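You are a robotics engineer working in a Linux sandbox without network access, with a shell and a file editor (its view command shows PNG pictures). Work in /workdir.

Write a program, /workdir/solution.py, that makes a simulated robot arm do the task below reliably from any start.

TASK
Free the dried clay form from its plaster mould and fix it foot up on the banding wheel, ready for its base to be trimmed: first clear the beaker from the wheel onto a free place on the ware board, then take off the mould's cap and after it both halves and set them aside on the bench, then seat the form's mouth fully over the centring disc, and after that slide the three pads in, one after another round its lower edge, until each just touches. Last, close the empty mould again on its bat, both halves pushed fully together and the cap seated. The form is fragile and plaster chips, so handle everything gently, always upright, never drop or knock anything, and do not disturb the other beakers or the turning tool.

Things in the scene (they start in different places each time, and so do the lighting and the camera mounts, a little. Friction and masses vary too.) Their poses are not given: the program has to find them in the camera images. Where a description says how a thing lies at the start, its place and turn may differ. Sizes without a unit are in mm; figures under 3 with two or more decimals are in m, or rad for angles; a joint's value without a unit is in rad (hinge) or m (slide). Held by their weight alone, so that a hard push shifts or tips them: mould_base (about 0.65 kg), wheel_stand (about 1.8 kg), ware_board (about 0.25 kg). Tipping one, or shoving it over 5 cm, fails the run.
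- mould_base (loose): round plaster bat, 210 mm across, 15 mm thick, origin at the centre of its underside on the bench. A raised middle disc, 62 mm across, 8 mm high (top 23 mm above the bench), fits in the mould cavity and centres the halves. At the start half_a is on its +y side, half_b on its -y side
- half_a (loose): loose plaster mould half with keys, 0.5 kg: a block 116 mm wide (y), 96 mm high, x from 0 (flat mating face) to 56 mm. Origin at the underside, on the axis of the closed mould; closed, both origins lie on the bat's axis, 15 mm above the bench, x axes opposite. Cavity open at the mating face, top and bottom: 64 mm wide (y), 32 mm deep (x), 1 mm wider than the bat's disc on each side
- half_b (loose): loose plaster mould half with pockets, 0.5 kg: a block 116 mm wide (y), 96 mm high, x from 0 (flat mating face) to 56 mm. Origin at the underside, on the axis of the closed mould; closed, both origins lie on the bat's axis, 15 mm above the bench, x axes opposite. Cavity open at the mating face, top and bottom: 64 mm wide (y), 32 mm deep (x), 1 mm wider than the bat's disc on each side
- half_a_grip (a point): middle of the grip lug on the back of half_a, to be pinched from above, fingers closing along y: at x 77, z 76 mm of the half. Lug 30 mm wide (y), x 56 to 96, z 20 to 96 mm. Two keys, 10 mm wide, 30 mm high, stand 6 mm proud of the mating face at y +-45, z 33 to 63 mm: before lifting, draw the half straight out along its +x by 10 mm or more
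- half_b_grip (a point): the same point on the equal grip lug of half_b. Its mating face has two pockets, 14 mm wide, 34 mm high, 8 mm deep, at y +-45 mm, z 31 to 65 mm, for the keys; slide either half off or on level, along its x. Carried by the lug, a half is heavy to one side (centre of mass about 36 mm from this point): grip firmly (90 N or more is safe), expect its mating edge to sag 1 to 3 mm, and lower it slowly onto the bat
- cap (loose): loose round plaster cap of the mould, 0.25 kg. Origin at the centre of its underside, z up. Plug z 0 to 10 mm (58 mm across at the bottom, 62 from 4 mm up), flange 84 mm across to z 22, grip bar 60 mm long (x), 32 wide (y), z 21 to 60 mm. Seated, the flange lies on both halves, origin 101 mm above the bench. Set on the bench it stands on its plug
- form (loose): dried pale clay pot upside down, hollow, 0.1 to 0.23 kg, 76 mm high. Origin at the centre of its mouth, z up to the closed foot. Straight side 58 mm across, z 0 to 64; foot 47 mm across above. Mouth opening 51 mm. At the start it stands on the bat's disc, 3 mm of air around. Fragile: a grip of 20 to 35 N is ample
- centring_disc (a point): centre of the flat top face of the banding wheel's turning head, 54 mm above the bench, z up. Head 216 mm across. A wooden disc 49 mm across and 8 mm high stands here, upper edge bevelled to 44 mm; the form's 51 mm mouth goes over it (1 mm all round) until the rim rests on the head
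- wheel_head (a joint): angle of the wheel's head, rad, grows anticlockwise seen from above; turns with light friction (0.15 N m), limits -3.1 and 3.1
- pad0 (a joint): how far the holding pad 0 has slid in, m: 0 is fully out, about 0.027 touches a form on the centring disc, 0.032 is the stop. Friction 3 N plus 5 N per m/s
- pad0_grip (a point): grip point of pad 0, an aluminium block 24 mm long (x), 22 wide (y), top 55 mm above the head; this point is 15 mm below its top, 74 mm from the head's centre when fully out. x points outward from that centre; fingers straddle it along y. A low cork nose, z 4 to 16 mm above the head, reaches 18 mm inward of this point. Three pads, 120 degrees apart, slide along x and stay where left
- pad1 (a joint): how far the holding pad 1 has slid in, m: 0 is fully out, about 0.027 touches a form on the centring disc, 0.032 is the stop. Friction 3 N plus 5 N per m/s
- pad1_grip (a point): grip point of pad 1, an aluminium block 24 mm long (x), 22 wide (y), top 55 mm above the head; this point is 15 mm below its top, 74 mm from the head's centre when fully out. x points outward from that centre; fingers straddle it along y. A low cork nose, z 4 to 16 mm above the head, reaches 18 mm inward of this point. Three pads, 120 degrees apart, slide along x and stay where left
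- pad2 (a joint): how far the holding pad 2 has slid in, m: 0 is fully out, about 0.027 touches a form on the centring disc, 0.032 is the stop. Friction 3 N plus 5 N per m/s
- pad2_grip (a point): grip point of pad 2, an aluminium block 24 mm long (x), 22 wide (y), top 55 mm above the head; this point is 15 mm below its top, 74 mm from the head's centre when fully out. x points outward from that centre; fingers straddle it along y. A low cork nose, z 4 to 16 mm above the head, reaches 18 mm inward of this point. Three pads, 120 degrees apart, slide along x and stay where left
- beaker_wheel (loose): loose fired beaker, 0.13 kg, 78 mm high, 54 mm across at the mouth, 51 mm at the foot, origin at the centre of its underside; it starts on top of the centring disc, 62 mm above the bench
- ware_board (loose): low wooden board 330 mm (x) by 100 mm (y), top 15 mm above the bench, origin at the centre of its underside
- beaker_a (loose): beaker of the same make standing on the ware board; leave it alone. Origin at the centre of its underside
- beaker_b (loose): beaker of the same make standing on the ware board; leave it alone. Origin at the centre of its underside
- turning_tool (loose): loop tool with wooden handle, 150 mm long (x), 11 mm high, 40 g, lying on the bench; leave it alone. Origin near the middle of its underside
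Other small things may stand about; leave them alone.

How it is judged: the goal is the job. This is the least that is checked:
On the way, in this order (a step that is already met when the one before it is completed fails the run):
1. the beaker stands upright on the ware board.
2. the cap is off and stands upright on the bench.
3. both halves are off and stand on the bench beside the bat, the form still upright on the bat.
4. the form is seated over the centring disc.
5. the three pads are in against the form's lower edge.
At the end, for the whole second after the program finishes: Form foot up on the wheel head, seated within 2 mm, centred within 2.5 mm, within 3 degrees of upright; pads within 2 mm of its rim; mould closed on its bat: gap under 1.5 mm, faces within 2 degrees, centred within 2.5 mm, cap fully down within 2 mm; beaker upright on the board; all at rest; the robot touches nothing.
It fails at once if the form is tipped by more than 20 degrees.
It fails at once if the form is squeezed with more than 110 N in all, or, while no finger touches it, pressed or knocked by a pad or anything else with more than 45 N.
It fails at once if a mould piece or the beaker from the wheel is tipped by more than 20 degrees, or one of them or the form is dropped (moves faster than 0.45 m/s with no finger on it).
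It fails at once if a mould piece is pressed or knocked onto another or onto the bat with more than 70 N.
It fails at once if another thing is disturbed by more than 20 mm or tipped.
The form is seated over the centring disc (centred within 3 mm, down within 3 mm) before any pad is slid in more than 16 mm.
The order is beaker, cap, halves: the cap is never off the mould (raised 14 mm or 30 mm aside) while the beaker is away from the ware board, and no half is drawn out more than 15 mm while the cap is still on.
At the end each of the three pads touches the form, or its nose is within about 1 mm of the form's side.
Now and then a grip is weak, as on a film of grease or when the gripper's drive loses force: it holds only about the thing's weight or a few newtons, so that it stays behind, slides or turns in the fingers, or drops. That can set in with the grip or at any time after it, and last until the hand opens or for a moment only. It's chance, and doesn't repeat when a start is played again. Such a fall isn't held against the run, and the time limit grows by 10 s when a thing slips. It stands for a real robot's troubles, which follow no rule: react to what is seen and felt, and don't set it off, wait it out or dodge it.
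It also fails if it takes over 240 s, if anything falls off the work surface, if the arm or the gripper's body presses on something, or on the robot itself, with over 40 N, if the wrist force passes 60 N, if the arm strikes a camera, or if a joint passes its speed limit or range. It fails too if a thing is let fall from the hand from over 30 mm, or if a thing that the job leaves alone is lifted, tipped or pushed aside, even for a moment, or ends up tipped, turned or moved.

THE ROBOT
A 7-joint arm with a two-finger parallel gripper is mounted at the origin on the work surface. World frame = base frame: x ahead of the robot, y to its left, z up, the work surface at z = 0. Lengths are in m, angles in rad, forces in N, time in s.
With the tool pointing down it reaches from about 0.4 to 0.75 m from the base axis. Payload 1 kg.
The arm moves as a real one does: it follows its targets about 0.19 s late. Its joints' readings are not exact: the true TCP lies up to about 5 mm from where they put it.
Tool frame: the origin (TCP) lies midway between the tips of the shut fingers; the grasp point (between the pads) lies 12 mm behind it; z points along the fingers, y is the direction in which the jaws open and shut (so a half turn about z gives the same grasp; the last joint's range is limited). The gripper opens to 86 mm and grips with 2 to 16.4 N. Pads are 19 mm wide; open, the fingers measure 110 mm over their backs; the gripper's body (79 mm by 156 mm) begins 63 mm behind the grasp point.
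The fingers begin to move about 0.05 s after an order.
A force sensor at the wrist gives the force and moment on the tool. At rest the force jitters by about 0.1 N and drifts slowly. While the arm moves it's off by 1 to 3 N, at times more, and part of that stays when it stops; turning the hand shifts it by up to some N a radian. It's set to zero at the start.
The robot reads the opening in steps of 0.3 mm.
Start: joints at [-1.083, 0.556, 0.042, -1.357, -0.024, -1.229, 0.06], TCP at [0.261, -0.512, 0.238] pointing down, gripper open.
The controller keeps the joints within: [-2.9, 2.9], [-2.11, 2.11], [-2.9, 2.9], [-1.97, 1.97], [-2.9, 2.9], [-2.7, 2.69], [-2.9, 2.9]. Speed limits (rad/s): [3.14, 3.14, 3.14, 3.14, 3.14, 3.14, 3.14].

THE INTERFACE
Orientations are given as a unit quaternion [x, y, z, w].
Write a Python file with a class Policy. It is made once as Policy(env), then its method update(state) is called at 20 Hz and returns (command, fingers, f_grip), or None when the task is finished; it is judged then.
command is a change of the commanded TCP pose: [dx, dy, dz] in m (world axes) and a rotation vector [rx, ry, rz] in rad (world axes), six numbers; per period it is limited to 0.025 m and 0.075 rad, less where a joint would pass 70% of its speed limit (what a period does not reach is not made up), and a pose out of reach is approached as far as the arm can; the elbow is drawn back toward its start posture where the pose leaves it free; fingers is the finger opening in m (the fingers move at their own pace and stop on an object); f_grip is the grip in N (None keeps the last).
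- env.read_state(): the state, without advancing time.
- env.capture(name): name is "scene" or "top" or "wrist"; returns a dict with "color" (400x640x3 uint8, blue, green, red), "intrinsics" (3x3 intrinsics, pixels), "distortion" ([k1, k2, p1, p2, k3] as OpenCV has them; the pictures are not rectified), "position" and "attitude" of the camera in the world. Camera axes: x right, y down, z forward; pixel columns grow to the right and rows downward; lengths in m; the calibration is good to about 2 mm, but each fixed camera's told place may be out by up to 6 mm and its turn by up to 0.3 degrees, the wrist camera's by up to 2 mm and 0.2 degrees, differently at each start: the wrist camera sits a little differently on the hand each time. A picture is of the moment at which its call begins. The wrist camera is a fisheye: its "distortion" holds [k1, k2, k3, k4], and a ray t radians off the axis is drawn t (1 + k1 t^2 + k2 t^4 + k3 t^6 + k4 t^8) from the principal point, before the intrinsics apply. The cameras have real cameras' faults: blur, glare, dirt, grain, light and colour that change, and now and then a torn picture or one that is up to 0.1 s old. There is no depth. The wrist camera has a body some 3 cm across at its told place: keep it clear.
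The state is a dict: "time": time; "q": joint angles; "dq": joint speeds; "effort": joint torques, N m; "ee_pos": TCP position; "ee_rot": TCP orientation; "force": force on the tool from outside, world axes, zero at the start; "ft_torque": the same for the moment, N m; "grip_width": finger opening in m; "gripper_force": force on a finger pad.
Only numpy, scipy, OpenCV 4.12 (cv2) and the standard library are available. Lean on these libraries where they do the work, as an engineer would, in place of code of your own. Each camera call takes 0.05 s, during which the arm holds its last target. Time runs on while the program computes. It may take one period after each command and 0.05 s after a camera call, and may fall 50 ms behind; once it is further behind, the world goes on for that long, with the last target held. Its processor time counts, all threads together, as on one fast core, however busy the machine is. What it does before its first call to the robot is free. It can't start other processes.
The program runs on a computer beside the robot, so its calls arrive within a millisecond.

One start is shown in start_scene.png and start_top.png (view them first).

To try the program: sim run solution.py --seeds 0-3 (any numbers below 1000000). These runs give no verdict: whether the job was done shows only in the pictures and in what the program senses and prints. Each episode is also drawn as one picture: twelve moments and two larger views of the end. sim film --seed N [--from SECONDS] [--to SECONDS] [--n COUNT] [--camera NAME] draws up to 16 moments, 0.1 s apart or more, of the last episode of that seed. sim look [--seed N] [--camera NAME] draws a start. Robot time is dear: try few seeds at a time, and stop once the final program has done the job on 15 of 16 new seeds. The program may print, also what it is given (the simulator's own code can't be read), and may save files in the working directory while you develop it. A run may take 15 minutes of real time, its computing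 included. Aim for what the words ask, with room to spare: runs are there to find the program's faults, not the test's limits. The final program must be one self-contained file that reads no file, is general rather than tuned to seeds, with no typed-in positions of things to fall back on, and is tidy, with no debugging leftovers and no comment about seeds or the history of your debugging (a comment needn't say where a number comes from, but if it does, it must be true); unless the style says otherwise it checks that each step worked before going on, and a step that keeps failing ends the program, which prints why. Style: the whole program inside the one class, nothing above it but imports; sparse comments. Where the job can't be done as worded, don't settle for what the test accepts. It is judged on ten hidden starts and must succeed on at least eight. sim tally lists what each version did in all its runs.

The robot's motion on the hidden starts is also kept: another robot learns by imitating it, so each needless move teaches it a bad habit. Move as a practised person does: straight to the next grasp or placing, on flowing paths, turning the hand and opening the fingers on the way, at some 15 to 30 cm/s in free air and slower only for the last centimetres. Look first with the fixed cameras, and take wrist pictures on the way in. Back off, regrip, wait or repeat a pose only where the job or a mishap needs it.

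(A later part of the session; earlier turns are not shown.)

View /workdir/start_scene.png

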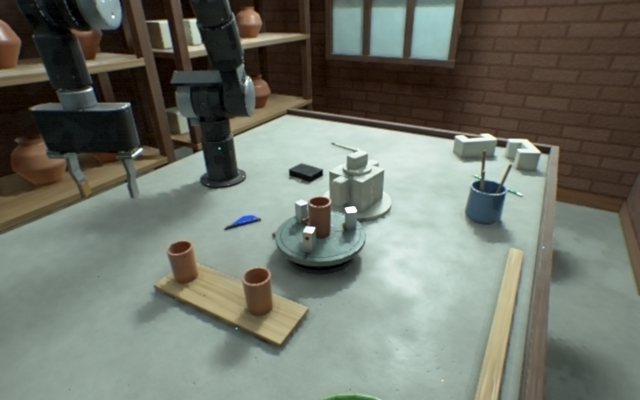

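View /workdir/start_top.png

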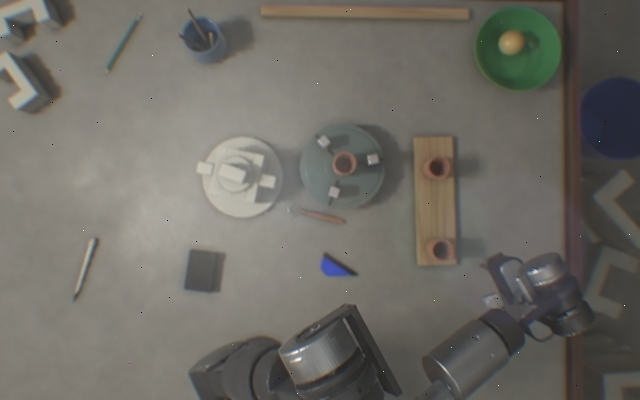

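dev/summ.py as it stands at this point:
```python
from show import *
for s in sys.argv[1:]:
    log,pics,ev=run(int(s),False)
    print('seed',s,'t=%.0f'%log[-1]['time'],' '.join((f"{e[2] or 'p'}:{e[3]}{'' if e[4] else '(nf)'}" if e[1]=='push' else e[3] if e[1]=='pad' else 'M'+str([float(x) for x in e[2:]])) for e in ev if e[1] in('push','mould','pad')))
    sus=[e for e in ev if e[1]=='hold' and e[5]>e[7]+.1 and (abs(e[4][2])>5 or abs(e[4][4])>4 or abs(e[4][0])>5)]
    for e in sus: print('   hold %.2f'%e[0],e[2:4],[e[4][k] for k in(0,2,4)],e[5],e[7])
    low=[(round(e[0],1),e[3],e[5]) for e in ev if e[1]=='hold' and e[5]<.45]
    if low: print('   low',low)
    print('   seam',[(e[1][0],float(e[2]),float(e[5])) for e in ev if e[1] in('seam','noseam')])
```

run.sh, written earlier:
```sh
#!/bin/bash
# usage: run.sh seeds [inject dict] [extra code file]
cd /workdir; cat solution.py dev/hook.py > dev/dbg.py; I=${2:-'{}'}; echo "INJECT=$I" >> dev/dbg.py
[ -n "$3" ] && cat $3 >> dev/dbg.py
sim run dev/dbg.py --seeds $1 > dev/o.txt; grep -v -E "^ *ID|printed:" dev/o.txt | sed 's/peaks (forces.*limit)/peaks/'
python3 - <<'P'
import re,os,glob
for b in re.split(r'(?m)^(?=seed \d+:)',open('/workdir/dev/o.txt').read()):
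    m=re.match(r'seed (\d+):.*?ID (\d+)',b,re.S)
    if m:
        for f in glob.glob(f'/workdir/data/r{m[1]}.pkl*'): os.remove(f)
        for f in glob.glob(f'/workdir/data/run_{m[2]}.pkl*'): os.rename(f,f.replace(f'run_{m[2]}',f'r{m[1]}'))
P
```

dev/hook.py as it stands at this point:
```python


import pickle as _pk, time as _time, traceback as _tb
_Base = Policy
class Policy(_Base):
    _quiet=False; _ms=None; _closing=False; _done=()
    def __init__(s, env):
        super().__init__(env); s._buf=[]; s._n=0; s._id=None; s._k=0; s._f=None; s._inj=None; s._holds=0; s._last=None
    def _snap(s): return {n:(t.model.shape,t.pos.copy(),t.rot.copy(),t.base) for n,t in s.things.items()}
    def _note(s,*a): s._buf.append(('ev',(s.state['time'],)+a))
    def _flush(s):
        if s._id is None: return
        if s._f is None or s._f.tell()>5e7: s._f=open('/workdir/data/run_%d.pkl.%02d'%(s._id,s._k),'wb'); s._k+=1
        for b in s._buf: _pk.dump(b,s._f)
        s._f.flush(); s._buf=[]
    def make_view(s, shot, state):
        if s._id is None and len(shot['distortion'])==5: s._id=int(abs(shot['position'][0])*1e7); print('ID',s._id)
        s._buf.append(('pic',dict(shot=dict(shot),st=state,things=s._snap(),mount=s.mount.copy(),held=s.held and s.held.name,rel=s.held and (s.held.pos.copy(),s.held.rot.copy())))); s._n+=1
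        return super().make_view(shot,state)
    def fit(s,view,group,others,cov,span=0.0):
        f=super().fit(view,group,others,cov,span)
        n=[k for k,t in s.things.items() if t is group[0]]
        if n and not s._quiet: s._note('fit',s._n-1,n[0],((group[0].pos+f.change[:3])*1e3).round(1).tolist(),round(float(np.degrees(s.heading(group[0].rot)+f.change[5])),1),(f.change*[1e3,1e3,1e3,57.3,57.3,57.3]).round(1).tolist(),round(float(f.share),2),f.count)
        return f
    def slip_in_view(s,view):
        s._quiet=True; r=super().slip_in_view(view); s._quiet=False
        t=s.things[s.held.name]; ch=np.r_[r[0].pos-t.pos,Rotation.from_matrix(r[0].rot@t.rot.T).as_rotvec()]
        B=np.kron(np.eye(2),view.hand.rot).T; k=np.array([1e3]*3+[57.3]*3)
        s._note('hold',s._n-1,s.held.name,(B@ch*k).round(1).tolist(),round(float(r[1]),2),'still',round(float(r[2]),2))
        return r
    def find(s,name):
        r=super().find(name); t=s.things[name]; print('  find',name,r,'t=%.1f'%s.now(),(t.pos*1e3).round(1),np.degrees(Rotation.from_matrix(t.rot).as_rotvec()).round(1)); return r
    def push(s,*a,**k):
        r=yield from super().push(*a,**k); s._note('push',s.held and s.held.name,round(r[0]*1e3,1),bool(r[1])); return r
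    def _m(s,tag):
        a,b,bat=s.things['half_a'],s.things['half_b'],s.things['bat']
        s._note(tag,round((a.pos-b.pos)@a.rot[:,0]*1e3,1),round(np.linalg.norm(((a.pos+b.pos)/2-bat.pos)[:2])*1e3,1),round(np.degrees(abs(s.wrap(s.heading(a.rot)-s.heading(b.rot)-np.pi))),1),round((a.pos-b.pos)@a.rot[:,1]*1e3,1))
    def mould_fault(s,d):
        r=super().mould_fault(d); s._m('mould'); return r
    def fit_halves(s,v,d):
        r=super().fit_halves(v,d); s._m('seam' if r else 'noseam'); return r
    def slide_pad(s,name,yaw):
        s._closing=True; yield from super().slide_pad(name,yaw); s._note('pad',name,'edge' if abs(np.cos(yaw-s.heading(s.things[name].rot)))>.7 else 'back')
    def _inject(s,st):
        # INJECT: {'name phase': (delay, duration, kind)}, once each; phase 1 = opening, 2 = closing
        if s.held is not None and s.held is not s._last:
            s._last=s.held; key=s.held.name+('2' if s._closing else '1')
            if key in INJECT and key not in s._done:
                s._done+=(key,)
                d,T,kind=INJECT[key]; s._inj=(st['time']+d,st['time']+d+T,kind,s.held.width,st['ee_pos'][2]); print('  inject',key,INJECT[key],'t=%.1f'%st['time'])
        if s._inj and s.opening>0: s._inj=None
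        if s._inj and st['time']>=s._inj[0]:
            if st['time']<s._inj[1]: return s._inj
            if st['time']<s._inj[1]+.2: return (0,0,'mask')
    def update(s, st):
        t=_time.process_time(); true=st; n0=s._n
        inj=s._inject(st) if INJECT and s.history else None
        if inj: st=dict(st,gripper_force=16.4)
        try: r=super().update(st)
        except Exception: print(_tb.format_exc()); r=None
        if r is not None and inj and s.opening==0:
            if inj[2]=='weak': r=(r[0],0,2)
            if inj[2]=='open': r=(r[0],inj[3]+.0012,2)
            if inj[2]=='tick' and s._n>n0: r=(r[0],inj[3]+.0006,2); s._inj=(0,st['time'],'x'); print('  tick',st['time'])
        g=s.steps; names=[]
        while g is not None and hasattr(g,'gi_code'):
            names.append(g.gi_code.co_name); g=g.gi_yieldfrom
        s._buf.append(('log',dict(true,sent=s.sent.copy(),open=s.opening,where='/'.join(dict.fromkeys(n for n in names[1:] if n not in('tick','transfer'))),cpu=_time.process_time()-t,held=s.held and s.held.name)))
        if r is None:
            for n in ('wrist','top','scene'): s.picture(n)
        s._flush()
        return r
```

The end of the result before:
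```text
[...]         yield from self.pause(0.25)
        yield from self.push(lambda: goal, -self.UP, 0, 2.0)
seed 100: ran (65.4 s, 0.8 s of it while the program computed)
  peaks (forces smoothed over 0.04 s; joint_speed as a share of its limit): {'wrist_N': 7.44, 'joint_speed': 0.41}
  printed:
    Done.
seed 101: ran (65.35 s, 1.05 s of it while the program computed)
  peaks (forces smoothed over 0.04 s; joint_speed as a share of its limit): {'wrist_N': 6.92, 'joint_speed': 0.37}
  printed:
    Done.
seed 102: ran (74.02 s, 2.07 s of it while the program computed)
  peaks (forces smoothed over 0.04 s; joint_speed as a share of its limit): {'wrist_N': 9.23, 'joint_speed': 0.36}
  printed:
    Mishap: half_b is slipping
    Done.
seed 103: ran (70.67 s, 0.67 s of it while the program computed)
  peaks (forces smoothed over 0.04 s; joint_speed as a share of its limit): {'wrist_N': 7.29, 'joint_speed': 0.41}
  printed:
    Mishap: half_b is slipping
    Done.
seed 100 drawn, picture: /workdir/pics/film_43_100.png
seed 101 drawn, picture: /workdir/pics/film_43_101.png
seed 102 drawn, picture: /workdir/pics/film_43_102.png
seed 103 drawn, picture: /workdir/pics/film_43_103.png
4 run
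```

```bash
cd /workdir && cat > dev/ends.py <<'E'
import cv2,sys,glob,numpy as np,os
ims=[]
for s in sys.argv[1:]:
    f=max(glob.glob(f'/workdir/pics/film_*_{s}.png'),key=os.path.getmtime); im=cv2.imread(f)
    e=im[675:]; w=e[80:330,200:450]; t=e[60:330,680:1110]
    row=np.hstack([cv2.resize(w,(540,540),interpolation=cv2.INTER_CUBIC),cv2.resize(t,(860,540),interpolation=cv2.INTER_CUBIC),cv2.resize(im[450:675,900:1200],(720,540),interpolation=cv2.INTER_CUBIC)])
    cv2.putText(row,s,(10,40),0,1.2,(0,0,255),2); ims.append(row)
cv2.imwrite('/workdir/pics/a.png',np.vstack(ims))
E
python3 dev/ends.py 100 101 102 103
```

View /workdir/pics/a.png

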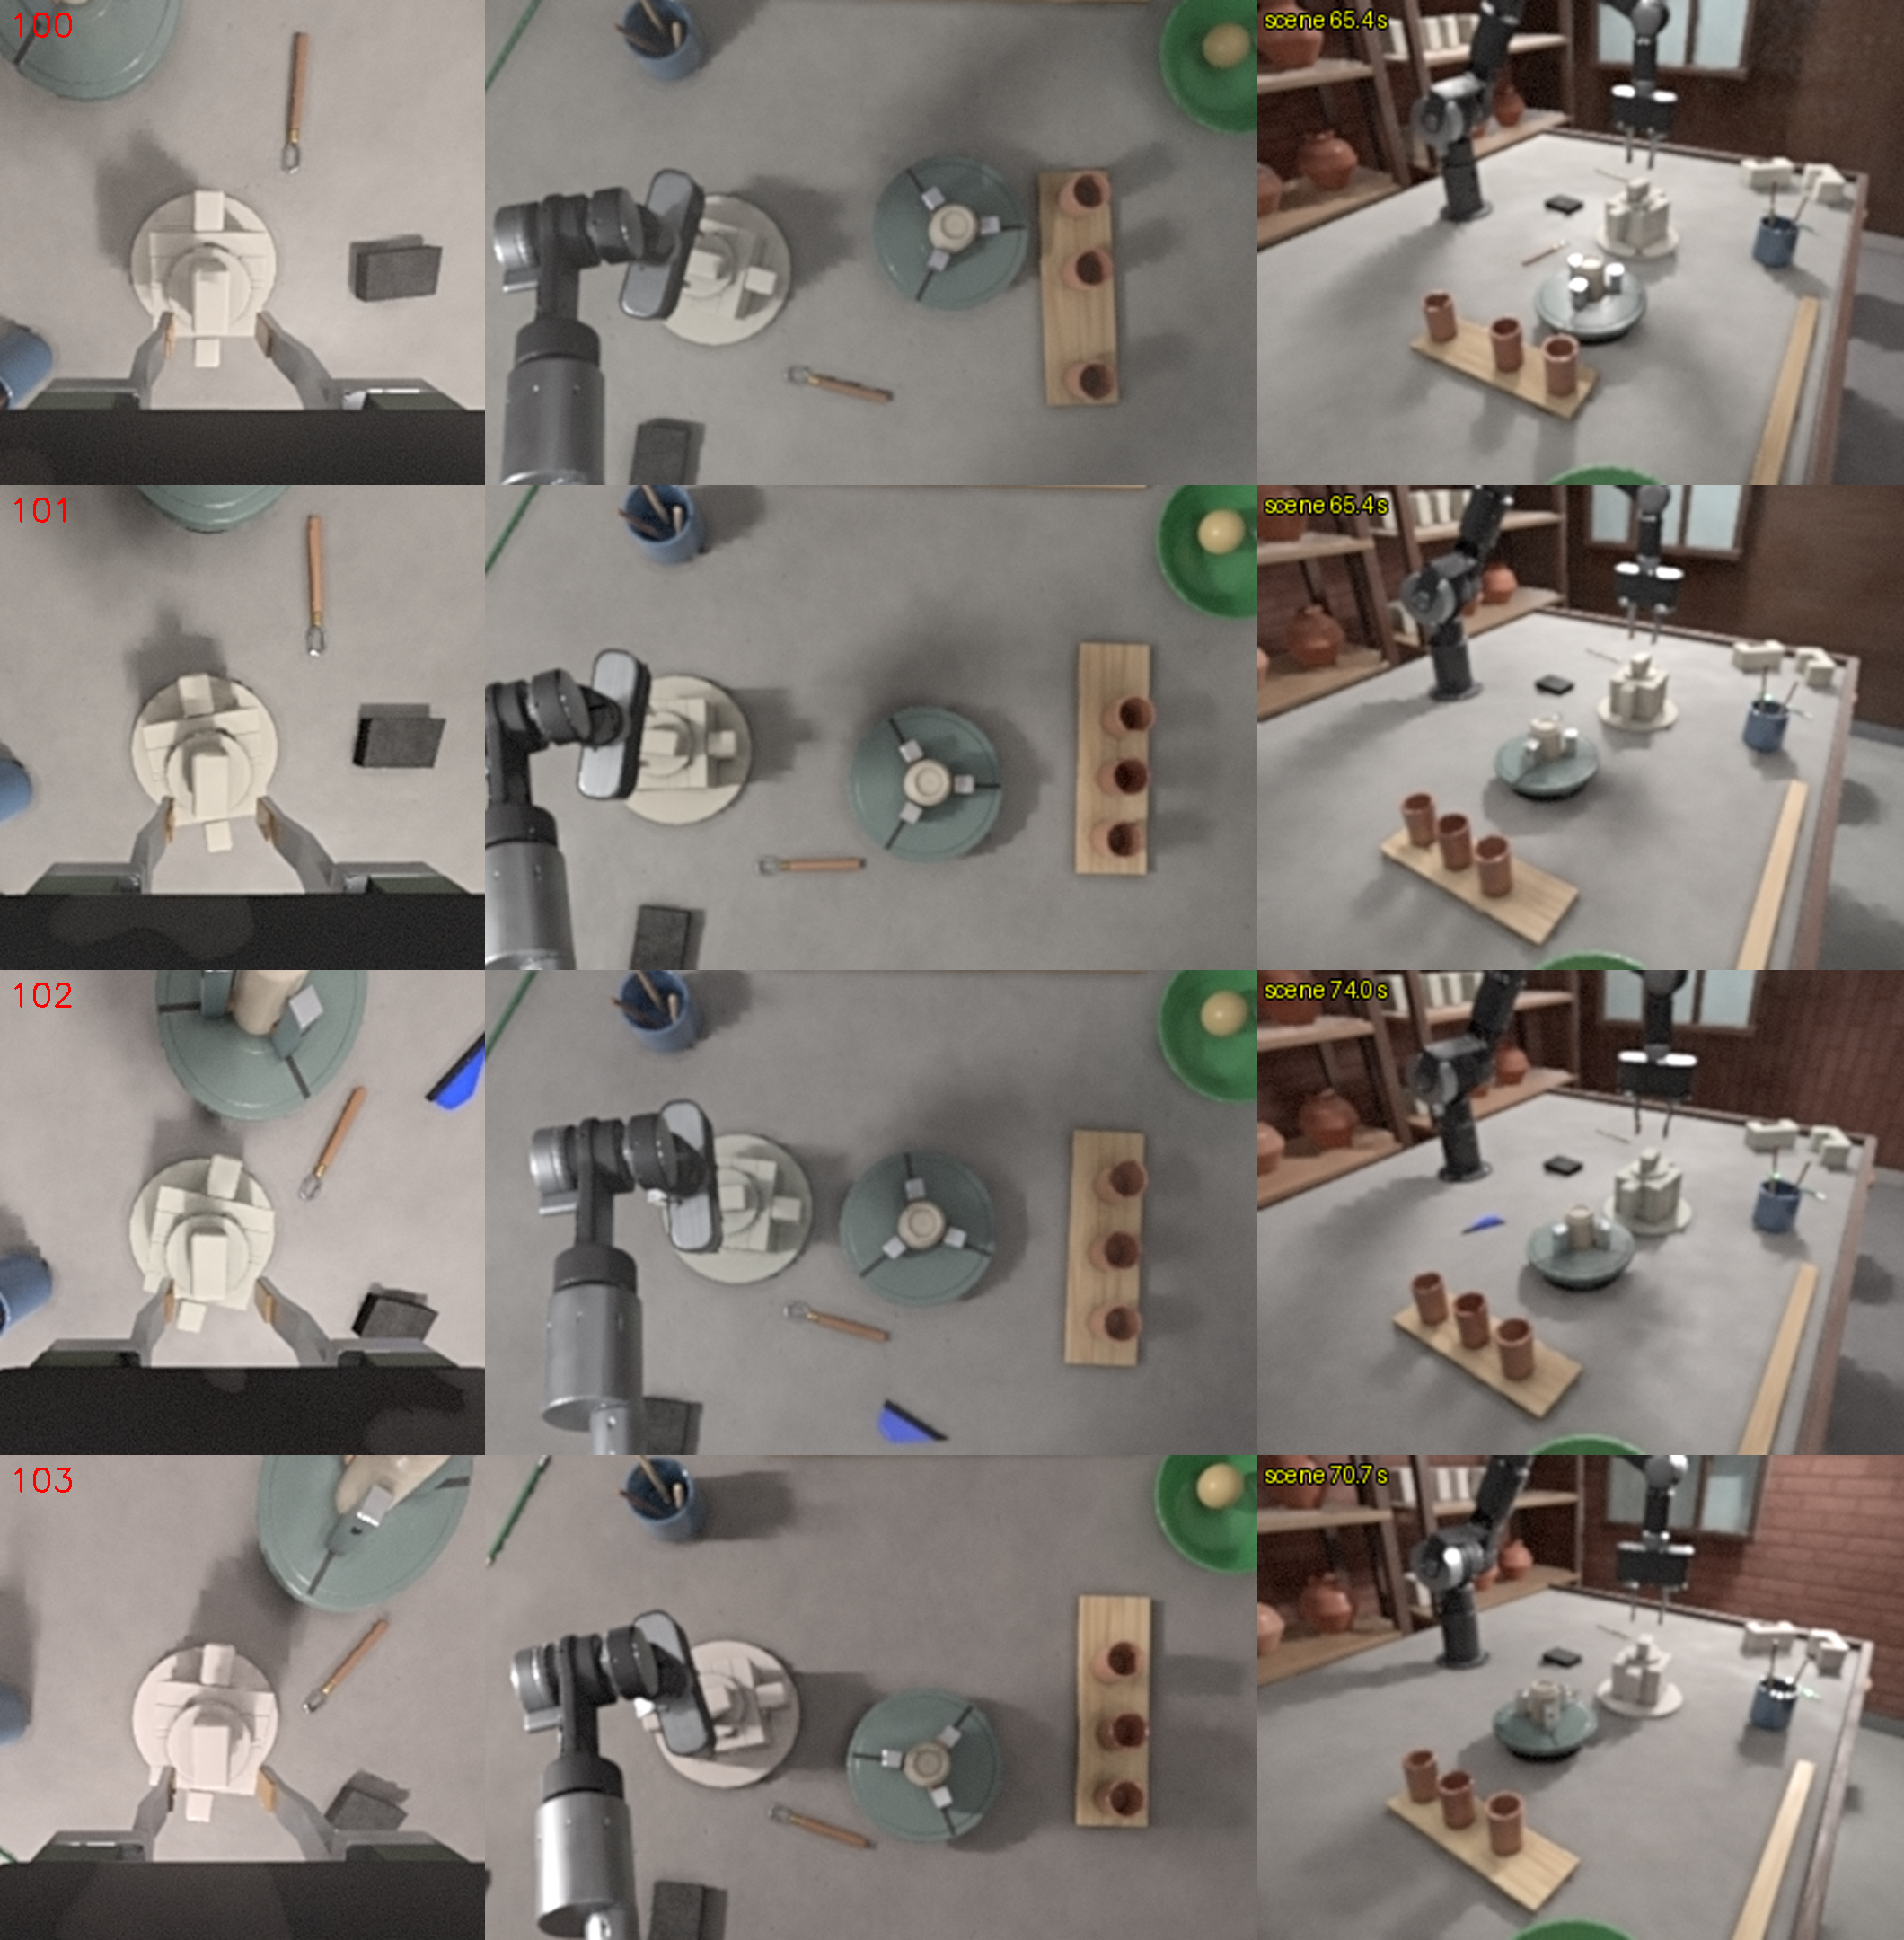

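```bash
cd /workdir && sed -i 's/^        r=super().slip_in_view/        r=super().slip_in_view/' dev/hook.py && dev/run.sh 102-103; cd dev; export OPENBLAS_NUM_THREADS=1; python3 summ.py 102 103; for s in 102 103; do python3 show.py $s hold | grep half_b; done
```

```text
seed 102: ran (66.25 s, 0.65 s of it while the program computed)
  peaks: {'wrist_N': 6.86, 'joint_speed': 0.35}
    Done.
seed 103: ran (77.6 s, 1.0 s of it while the program computed)
  peaks: {'wrist_N': 6.59, 'joint_speed': 0.41}
    Mishap: cap is slipping
      find cap True t=15.0 [531.3  91.1  99. ] [ -0.   0. 108.]
    Mishap: cap is slipping
    Mishap: cap slipped out of the fingers
      find cap True t=68.0 [667.8 238.   -2. ] [ -0.   -0.  110.6]
    Done.
seed 102 drawn, picture: /workdir/pics/film_45_102.png
seed 103 drawn, picture: /workdir/pics/film_45_103.png
2 run
seed 102 t=65 beaker:1.0 cap:0.2 half_a:0.3 half_b:0.6 form:-1.0 p:-0.8 back p:0.8 edge p:2.2 back half_b:0.1 p:-0.6(nf) half_a:0.4 p:0.7 M[0.8, 0.4, 0.8, -0.2] cap:-1.1 M[-0.6, 1.0, 0.7, 1.0]
   seam [('s', 22.7, -0.1), ('s', 12.6, -0.2), ('s', 7.1, 0.4), ('s', 0.8, -0.2), ('s', -0.6, 1.0)]
seed 103 t=76 beaker:-1.2 cap:1.0 cap:0.1 half_a:0.2 half_b:0.3 form:-0.2 p:0.2 edge p:1.7 back p:1.8 edge half_b:0.4 p:0.6 half_a:0.1 p:0.8 M[1.3, 1.4, 0.1, -0.2] cap:-0.5 M[-0.5, 1.1, 1.4, -1.3]
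   hold 11.62 (26, 'cap') [-2.1, 5.3, -1.8] 0.69 0.49
   hold 11.82 (27, 'cap') [-3.7, 4.8, -5.6] 0.68 0.46
   hold 18.70 (45, 'cap') [1.2, 6.5, 4.0] 0.67 0.53
   hold 66.85 (152, 'cap') [-0.6, 13.5, -1.5] 0.61 0.35
   seam [('s', 23.2, 1.1), ('s', 13.8, 2.3), ('s', 6.2, 2.3), ('s', 1.3, -0.2), ('s', -0.5, -1.3)]
23.05 55 half_b [1.0, -0.3, 1.0, 0.2, 0.8, -0.1] 0.68 still 0.64
23.25 56 half_b [0.8, -0.1, 0.9, 0.1, 0.7, -0.2] 0.64 still 0.62
23.45 57 half_b [0.6, -0.1, 0.7, 0.2, 0.6, -0.2] 0.68 still 0.65
23.65 58 half_b [1.0, -0.1, 1.5, 0.2, 0.9, -0.2] 0.58 still 0.53
23.85 59 half_b [0.2, -0.1, 0.4, 0.1, 0.3, -0.2] 0.64 still 0.61
24.05 60 half_b [0.5, 0.2, 0.6, 0.1, 0.5, -0.4] 0.68 still 0.65
24.25 61 half_b [0.5, 0.1, 0.4, 0.2, 0.4, -0.3] 0.57 still 0.53
24.45 62 half_b [0.2, 0.1, 0.2, 0.0, 0.3, -0.2] 0.74 still 0.73
24.65 63 half_b [0.2, 0.2, 0.8, 0.1, 0.4, -0.3] 0.73 still 0.72
24.85 64 half_b [0.2, 0.2, 0.5, 0.0, 0.3, -0.2] 0.71 still 0.71
25.05 65 half_b [0.3, 0.1, 0.6, 0.0, 0.4, -0.2] 0.65 still 0.66
25.25 66 half_b [0.7, 0.0, 0.8, 0.1, 0.6, -0.2] 0.69 still 0.66
25.50 67 half_b [0.7, 0.0, 0.3, 0.1, 0.5, -0.3] 0.68 still 0.62
45.30 104 half_b [1.4, 0.3, 0.3, 0.1, 0.6, -0.5] 0.58 still 0.49
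45.50 105 half_b [1.2, 0.3, -0.4, 0.1, 0.4, -0.5] 0.61 still 0.49
45.70 106 half_b [1.2, 0.4, -0.2, 0.1, 0.5, -0.5] 0.64 still 0.52
45.90 107 half_b [1.2, 0.3, -0.0, 0.1, 0.5, -0.5] 0.65 still 0.55
46.10 108 half_b [1.2, 0.3, -0.2, 0.1, 0.5, -0.5] 0.72 still 0.6
46.30 109 half_b [1.1, 0.3, 0.0, 0.1, 0.5, -0.4] 0.66 still 0.57
46.50 110 half_b [1.0, 0.4, 0.4, 0.1, 0.5, -0.5] 0.65 still 0.6
46.70 111 half_b [1.0, 0.5, 0.4, 0.0, 0.5, -0.5] 0.68 still 0.61
46.90 112 half_b [1.3, 0.1, -0.7, 0.1, 0.4, -0.4] 0.61 still 0.51
47.10 113 half_b [1.1, 0.3, 0.0, 0.1, 0.5, -0.5] 0.71 still 0.63
29.65 72 half_b [1.1, 0.4, 1.0, -0.1, 1.3, -0.4] 0.72 still 0.65
29.85 73 half_b [1.1, 0.4, 1.2, -0.1, 1.4, -0.4] 0.7 still 0.64
30.05 74 half_b [1.3, 0.3, 1.8, -0.1, 1.6, -0.4] 0.69 still 0.63
30.25 75 half_b [0.5, 0.4, 0.8, 0.0, 0.4, -0.5] 0.66 still 0.64
30.45 76 half_b [0.4, 0.2, 0.9, -0.0, 0.4, -0.3] 0.66 still 0.63
30.65 77 half_b [0.8, 0.4, 0.1, -0.1, 0.4, -0.4] 0.72 still 0.66
30.85 78 half_b [0.7, 0.2, 0.3, -0.1, 0.4, -0.3] 0.75 still 0.7
31.05 79 half_b [0.9, 0.3, -0.0, -0.1, 0.4, -0.4] 0.76 still 0.7
31.25 80 half_b [0.8, 0.2, 0.3, -0.0, 0.5, -0.3] 0.75 still 0.74
31.45 81 half_b [0.8, 0.2, 0.2, -0.1, 0.5, -0.3] 0.79 still 0.74
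31.75 82 half_b [0.8, 0.2, 0.1, -0.1, 0.4, -0.3] 0.78 still 0.73
51.50 118 half_b [0.5, 0.4, -0.4, -0.1, 0.0, -0.4] 0.79 still 0.75
51.70 119 half_b [0.5, 0.3, -0.2, -0.1, 0.1, -0.4] 0.73 still 0.71
51.90 120 half_b [0.6, 0.3, -0.0, -0.1, 0.2, -0.4] 0.79 still 0.73
52.10 121 half_b [0.6, 0.3, 0.2, -0.1, 0.3, -0.4] 0.8 still 0.76
52.30 122 half_b [0.7, 0.3, 0.1, -0.1, 0.3, -0.4] 0.8 still 0.74
52.50 123 half_b [0.6, 0.4, 0.3, -0.1, 0.3, -0.5] 0.78 still 0.72
52.70 124 half_b [0.6, 0.3, 0.5, -0.1, 0.3, -0.4] 0.76 still 0.72
52.90 125 half_b [0.6, 0.2, 0.7, -0.1, 0.4, -0.4] 0.72 still 0.7
53.05 126 half_b [1.0, 0.5, 1.1, -0.1, 1.3, -0.5] 0.7 still 0.66
```

```bash
cd /workdir/dev; export OPENBLAS_NUM_THREADS=1; python3 show.py 103 hold 10 13; python3 show.py 103 log 11 13.6 2;  python3 show.py 103 ev 58 65 | grep -E "seam|push|mould"; python3 show.py 103 phase | awk '$1>57&&$1<70'; python3 show.py 103 log 60.5 63.6; python3 show.py 103 pics 11.42 11.62 11.82
```

View /workdir/pics/a.png

```text
11.22 24 cap [-1.3, 0.1, 3.3, -0.4, -0.4, -0.1] 0.68 still 0.51
11.42 25 cap [-1.3, 0.1, 3.4, -0.4, -0.4, -0.1] 0.68 still 0.5
11.62 26 cap [-2.1, 0.2, 5.3, -0.4, -1.8, -0.1] 0.69 still 0.49
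11.82 27 cap [-3.7, 0.1, 4.8, -0.3, -5.6, -0.1] 0.68 still 0.46
11.02 pick [532.3  89.6 130.0] [2.5 0.5 6.1] F [-0.2 -0.2 -0.1] T [0.7 2.8 0.7] w40.0 g0.0
11.12 pick [532.3  89.7 130.1] [-0.4 -0.0 -1.0] F [-0.2 -0.6 -0.2] T [-6.2  0.2 -1.2] w32.0 g16.3
11.22 travel [532.2  89.7 130.1] [-0.4 -0.1  1.3] F [ 0.2 -0.8 -0.3] T [ -9.4 -13.6  -2.5] w32.0 g16.3
11.37 travel [532.1  90.1 130.1] [-0.2 -0.4  4.4] F [ 0.0 -0.7 -0.0] T [-11.8 -10.4  -1.7] w32.0 g16.3
11.52 travel [531.2  90.6 130.2] [ 0.6 -0.9  9.0] F [ 1.0 -0.3 -1.6] T [ -0.8 -20.1   0.1] w32.0 g16.3
11.62 travel [530.4  90.9 132.0] [ 1.4 -1.2 15.7] F [ 1.1 -0.1 -3.8] T [ -5.2 -30.1   0.6] w32.0 g16.4
11.77 travel [530.0  90.8 139.0] [ 5.8  3.1 18.5] F [-0.1 -0.4 -2.7] T [ 0.2  0.0 -0.3] w32.0 g16.3
11.92 glide [532.4  91.5 149.8] [-1.1 -1.5 -0.1] F [-0.6 -0.3 -2.6] T [-1.6  4.9 -0.6] w32.0 g16.3
12.02 pause [535.0  93.2 153.5] [-3.2 -3.6 -3.8] F [ 0.8  0.3 -1.9] T [ 7.3 -9.9  0.6] w32.0 g16.3
12.12 pause [533.9  91.5 152.2] [-2.0 -1.9 -2.5] F [ 0.3 -0.3 -2.9] T [-0.7 -1.9  0.2] w32.0 g16.3
12.22 pause [534.1  91.1 152.2] [-2.3 -1.4 -2.5] F [ 0.5  0.1 -2.1] T [ 1.8 -3.8  0.2] w32.0 g16.3
12.32 push [532.2  90.7 150.9] [-0.6 -1.7 -3.8] F [-0.7 -0.2 -2.8] T [ 1.0  8.1 -0.5] w32.0 g16.3
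12.42 push [532.8  90.1 150.5] [-1.6 -0.8 -5.9] F [ 0.4  0.0 -2.5] T [ 0.3 -3.3 -0.4] w32.0 g16.3
12.52 push [532.0  89.8 149.5] [-0.3 -0.2 -7.4] F [-0.1  0.2 -2.6] T [2.6 1.9 0.5] w32.0 g16.3
12.62 push [532.6  89.6 148.5] [-1.3  0.1 -8.9] F [ 0.0 -0.1 -2.4] T [ 0.4  1.8 -0.3] w32.0 g16.3
12.72 push [532.4  89.3 144.9] [-0.9  0.5 -7.8] F [ 0.0 -0.0 -2.8] T [-0.9  0.2  1.1] w32.0 g16.3
12.82 push [531.7  89.1 141.3] [ 0.1  1.0 -6.7] F [ 0.1 -0.4 -2.9] T [-0.5  0.2  1.7] w32.0 g16.3
12.92 push [531.9  89.3 138.4] [-0.1  0.5 -5.7] F [-0.3 -0.4 -2.6] T [ 1.0 -1.1  0.6] w32.0 g16.3
13.02 push [532.0  89.8 135.6] [-0.2 -0.3 -3.9] F [ 0.2  0.0 -2.7] T [1.7 0.3 0.7] w32.0 g16.3
13.12 push [531.8  89.8 133.5] [ 0.1 -0.2 -2.5] F [-0.1 -0.2 -2.3] T [0.8 2.1 0.0] w32.0 g16.3
13.22 push [531.9  89.6 132.3] [-0.0  0.1 -2.1] F [-0.1 -0.0 -2.6] T [ 1.7  0.5 -0.0] w32.0 g16.3
13.32 push [532.0  89.6 131.3] [-0.2  0.0 -2.0] F [ 0.2 -0.1 -2.6] T [ 0.8 -0.2  1.1] w32.0 g16.3
13.42 push [531.9  89.8 130.5] [-0.1 -0.2 -1.9] F [-0.2 -0.0 -2.5] T [1.3 1.7 0.1] w32.0 g16.3
13.52 pause [532.1  89.8 130.1] [-0.2 -0.1 -0.0] F [-0.5  0.1  0.4] T [ 3.5 10.9 -0.1] w32.0 g2.0
61.15 push half_a 0.1 True
62.00 seam 23.2 12.0 0.7 1.1
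62.25 seam 13.8 8.1 0.4 2.3
62.50 seam 6.2 4.5 0.4 2.3
63.45 push None 0.8 True
63.65 seam 1.3 1.4 0.1 -0.2
63.65 mould 1.3 1.4 0.1 -0.2
58.35 close_mould/pick None [497.3 284.4  45.7] -79 [-0.5 -0.0 -1.1] 53.9
58.40 close_mould/pick/settle None [497.3 284.4  43.5] -79 [ 0.0  0.2 -0.7] 53.9
58.50 close_mould/pick None [497.5 284.8  41.5] -79 [ 0.1 -0.0 -0.7] 45.0
58.75 close_mould/close_half/free_half half_a [497.5 285.0  41.3] -79 [ 0.3 -0.3 -1.3] 29.9
59.15 close_mould/close_half/lower/travel half_a [496.0 284.4  41.7] -79 [-0.2  0.1 -4.2] 29.9
60.50 close_mould/close_half/lower/push half_a [513.4 190.5  63.2] -80 [ 0.1 -0.6 -5.0] 29.9
61.15 close_mould/close_half/release/pause None [513.7 185.8  56.2] -80 [0.2 0.4 1.0] 29.9
61.35 close_mould/close_half/push None [514.2 185.0  55.5] -80 [-0.0 -0.4 -0.5] 32.6
63.45 close_mould/close_half/pause None [523.0 153.4  56.0] -80 [-1.9  4.4  0.1] 33.0
63.65 pick/travel None [522.9 152.2  56.4] -80 [-0.9  0.4 -0.6] 47.7
65.45 pick None [671.2 240.0  36.2] -70 [ 0.1  0.7 -1.1] 56.1
65.50 pick/settle None [671.5 239.9  33.2] -71 [-0.4  0.2 -1.1] 56.1
65.95 pick None [673.4 239.9  29.3] -71 [ 0.3  0.2 -0.4] 44.0
66.20 seat_cap/insert/lower/travel cap [672.7 239.9  28.8] -71 [ 0.3  0.2 -1.0] 32.0
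66.85 recover/put_back/glide cap [669.1 238.6  42.7] -71 [ 0.4  0.5 -2.4] 32.0
67.00 recover/pause None [668.5 237.1  67.0] -71 [-2.0 -0.4  2.0] 16.3
67.30 recover/travel None [670.2 235.8  88.1] -71 [0.9 0.2 1.3] 43.4
67.85 recover/settle None [668.9 237.8 134.0] -71 [-0.5 -0.0  0.3] 60.1
68.00 pick/travel None [668.7 238.0 143.8] -70 [ 0.1 -0.3 -0.2] 60.1
60.50 push [513.4 190.5  63.2] [ 0.2 -5.8 -3.1] F [ 0.1 -0.6 -5.0] T [ 9.5 -1.2 -0.0] w29.9 g16.4
60.55 push [513.3 188.9  62.6] [ 0.5 -3.9 -3.1] F [-0.2 -0.2 -4.9] T [ 9.0  3.5 -1.1] w29.9 g16.4
60.60 push [513.3 188.3  62.4] [ 0.5 -3.0 -3.5] F [-0.3 -0.3 -4.6] T [11.0  6.1 -0.0] w29.9 g16.4
60.65 push [513.8 188.2  62.2] [-0.3 -2.8 -3.9] F [ 0.1  0.3 -4.8] T [17.0 -0.4  1.1] w29.9 g16.4
60.70 push [514.1 187.7  61.9] [-0.8 -2.0 -4.3] F [-0.0 -0.2 -4.9] T [15.8  0.9  0.4] w29.9 g16.4
60.75 push [514.2 187.0  61.8] [-1.0 -1.0 -4.8] F [ 0.0 -0.1 -4.9] T [14.8  3.5 -0.3] w29.9 g16.4
60.80 push [514.4 186.6  61.8] [-1.3 -0.3 -5.3] F [-0.1 -0.1 -4.9] T [11.5  2.8 -0.4] w29.9 g16.4
60.85 push [514.6 186.6  61.6] [-1.6 -0.3 -5.8] F [ 0.0 -0.0 -4.8] T [13.7  2.8 -0.8] w29.9 g16.4
60.90 push [514.7 186.7  61.3] [-1.8 -0.5 -6.0] F [ 0.2  0.0 -4.3] T [14.8  3.3  0.3] w29.9 g16.4
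60.95 push [514.8 186.8  60.3] [-1.8 -0.5 -5.6] F [ 0.2  0.5 -4.8] T [17.1 -0.4  1.9] w29.9 g16.4
61.00 push [514.3 186.4  58.9] [-1.1  0.1 -4.9] F [-0.2  0.0 -5.1] T [16.0  2.2  0.3] w29.9 g16.4
61.05 push [513.7 185.9  57.7] [-0.2  0.8 -4.2] F [-0.2 -0.0 -4.9] T [12.8  4.3  1.1] w29.9 g16.4
61.10 push [513.5 185.7  56.6] [ 0.2  1.1 -3.7] F [ 0.1 -0.1 -4.9] T [14.3  3.0  0.1] w29.9 g16.4
61.15 pause [513.7 185.8  56.2] [-0.1  0.7  0.0] F [0.2 0.4 1.0] T [ 5.4 28.7 -3.5] w29.9 g16.4
61.20 pause [513.7 185.8  56.2] [-0.1  0.7  0.0] F [-1.6  0.7  4.2] T [11.6 42.0 -3.3] w29.9 g16.4
61.25 pause [514.5 185.7  55.6] [-0.9  0.7  0.7] F [ 0.5 -0.1 -0.4] T [ 1.0 -3.4  1.3] w31.7 g0.0
61.30 pause [514.2 185.2  55.1] [-0.6  1.3  1.2] F [ 0.5  0.1 -0.7] T [ 0.3 -0.2  0.6] w32.3 g0.0
61.35 push [514.2 185.0  55.5] [-0.6 -0.1  0.0] F [-0.0 -0.4 -0.5] T [-1.6  2.5 -0.1] w32.6 g0.0
61.40 push [514.9 185.9  55.7] [-1.5 -2.6 -0.3] F [ 0.8  0.4 -0.3] T [ 4.9 -6.6 -0.2] w33.0 g0.0
61.45 push [513.6 185.8  55.2] [ 0.9 -3.8  0.4] F [-0.4  0.1 -0.6] T [ 2.7  3.1 -0.9] w33.0 g0.0
61.50 push [513.3 185.4  55.2] [ 1.6 -4.8  0.5] F [-0.4 -0.2 -0.7] T [0.4 1.2 0.5] w33.0 g0.0
61.55 push [514.2 185.1  55.6] [ 0.6 -6.0 -0.2] F [ 0.4  0.1 -0.6] T [ 2.1 -5.0 -0.8] w33.0 g0.0
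61.60 push [513.8 184.8  55.6] [ 1.5 -7.2 -0.2] F [-0.1 -0.1 -0.8] T [ 2.0 -1.1 -0.0] w33.0 g0.0
61.65 push [513.8 184.3  55.3] [ 1.8 -8.2  0.3] F [ 0.2  0.3 -0.8] T [ 4.0 -0.7  1.5] w33.0 g0.0
61.70 push [514.3 183.0  55.4] [ 1.4 -8.3  0.1] F [ 0.1  0.5 -0.8] T [ 2.9 -0.9 -0.1] w33.0 g0.0
61.75 push [515.1 181.3  55.6] [ 0.6 -8.2 -0.2] F [ 0.1  0.0 -0.4] T [ 1.8 -0.8  0.4] w33.0 g0.0
61.80 push [515.5 179.7  55.4] [ 0.4 -8.1  0.1] F [-0.0  0.5 -0.6] T [ 0.5 -2.6  0.3] w33.0 g0.0
61.85 push [515.6 178.9  55.3] [ 0.6 -8.8  0.2] F [-1.3  1.6 -0.8] T [24.7 12.0 -3.2] w33.0 g0.6
61.90 push [515.8 178.3  55.3] [ 0.6 -9.6  0.2] F [-0.9  2.2  1.3] T [33.1 10.6 -2.3] w33.0 g1.1
61.95 push [516.0 177.3  55.3] [  0.7 -10.1   0.2] F [-0.5  2.6  2.2] T [38.3  8.5  0.5] w33.0 g1.4
62.00 push [516.2 175.6  55.1] [ 0.8 -9.9  0.5] F [-0.2  2.8  2.2] T [40.7  3.3  2.5] w33.0 g1.3
62.10 push [516.4 171.1  54.5] [ 3.8 -6.3  1.6] F [-0.0  2.0  2.1] T [41.6 -2.9  2.6] w33.0 g1.2
62.15 push [516.5 169.1  54.3] [ 4.2 -5.8  1.8] F [-0.2  1.8  1.9] T [41.0 -2.7  2.4] w33.0 g1.1
62.20 push [516.5 167.9  54.2] [ 4.6 -6.0  2.0] F [-0.6  2.1  2.1] T [42.7  6.6  1.3] w33.0 g1.2
62.25 push [516.8 166.8  54.2] [ 4.5 -6.4  2.1] F [-0.4  2.6  1.8] T [44.1  9.8 -1.3] w33.0 g1.2
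62.35 push [517.6 163.2  54.1] [ 4.2 -4.3  2.1] F [0.3 1.8 1.0] T [38.8 -0.0  0.5] w33.0 g1.1
62.40 push [517.8 161.5  54.1] [ 4.4 -4.0  2.2] F [0.2 1.8 0.7] T [35.3 -4.7  1.8] w33.0 g1.0
62.45 push [517.9 160.5  54.1] [ 4.5 -3.9  2.2] F [-0.3  1.8 -0.1] T [32.6  1.7 -1.2] w33.0 g0.9
62.50 push [518.1 159.6  54.1] [ 4.3 -3.8  2.2] F [-0.4  1.7 -0.7] T [32.8  6.2 -1.4] w33.0 g0.8
62.60 push [519.3 156.8  54.2] [ 2.9 -1.4  2.0] F [-0.6  0.9 -2.1] T [21.7  7.2 -1.0] w33.0 g0.6
62.65 push [520.0 155.7  54.5] [ 2.0 -0.8  1.5] F [-0.6  0.4 -1.7] T [18.5  7.8 -0.6] w33.0 g0.5
62.70 push [520.4 155.3  54.7] [ 1.5 -0.9  1.3] F [-0.9  0.8 -1.4] T [20.0 13.4 -2.5] w33.0 g0.5
62.75 push [520.4 155.3  54.6] [ 1.5 -1.2  1.3] F [-1.2  1.2 -1.1] T [26.5 15.2 -4.4] w33.0 g0.7
62.80 push [520.6 155.0  54.8] [ 1.3 -1.3  1.0] F [-0.6  0.9 -1.7] T [21.2  9.1 -2.0] w33.0 g0.5
62.85 push [521.0 154.7  55.3] [ 0.8 -1.4  0.3] F [-0.7  1.1 -1.5] T [23.1  8.6 -0.8] w33.0 g0.6
62.90 push [521.3 154.4  55.6] [ 0.5 -1.6 -0.2] F [-0.8  0.9 -1.7] T [25.5  9.1  0.0] w33.0 g0.7
62.95 push [521.3 154.4  55.7] [ 0.5 -2.0 -0.3] F [-0.9  1.2 -1.6] T [26.8 14.1 -1.6] w33.0 g0.7
63.00 push [521.3 154.3  55.7] [ 0.5 -2.3 -0.3] F [-1.4  1.3 -1.7] T [28.1 22.1 -1.8] w33.0 g0.8
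63.05 push [521.5 154.2  55.7] [ 0.3 -2.6 -0.4] F [-1.5  1.3 -1.3] T [28.5 27.8 -1.2] w33.0 g0.9
63.10 push [521.8 154.1  55.7] [ 0.1 -2.9 -0.4] F [-1.9  1.8 -1.3] T [35.4 33.7 -4.5] w33.0 g1.1
63.15 push [521.9 154.1  55.7] [-0.1 -3.3 -0.4] F [-2.2  2.2 -1.1] T [40.1 38.0 -6.9] w33.0 g1.2
63.20 push [522.1 154.0  55.8] [-0.4 -3.7 -0.5] F [-2.2  2.4 -1.2] T [41.8 39.8 -7.8] w33.0 g1.4
63.25 push [522.6 153.9  55.9] [-1.1 -4.0 -0.6] F [-1.9  2.6 -1.1] T [44.3 36.7 -8.4] w33.0 g1.5
63.30 push [522.8 153.8  55.9] [-1.3 -4.3 -0.7] F [-2.3  3.3 -1.0] T [ 58.3  42.5 -10.2] w33.0 g1.8
63.35 push [522.9 153.7  55.9] [-1.4 -4.6 -0.8] F [-2.1  3.4 -0.4] T [ 59.2  43.8 -10.0] w33.0 g1.9
63.40 push [523.0 153.7  56.0] [-1.4 -5.0 -0.8] F [-2.1  4.1 -0.2] T [ 69.5  41.9 -12.2] w33.0 g2.1
63.45 pause [523.0 153.4  56.0] [-2.6  6.4 -0.5] F [-1.9  4.4  0.1] T [ 73.4  38.1 -11.1] w33.0 g2.2
63.50 pause [523.0 152.5  56.0] [-2.6  7.3 -0.5] F [-1.5  3.9  0.1] T [70.0 30.3 -9.7] w33.0 g2.0
63.55 pause [524.8 152.3  56.2] [-4.4  7.5 -0.8] F [ 0.9  5.1 -1.9] T [ 95.8 -14.8  -5.3] w37.0 g2.4
63.60 pause [525.0 152.4  56.5] [-4.6  7.4 -1.1] F [ 1.0  3.8 -0.3] T [70.3 -4.1  0.8] w44.0 g1.8
```

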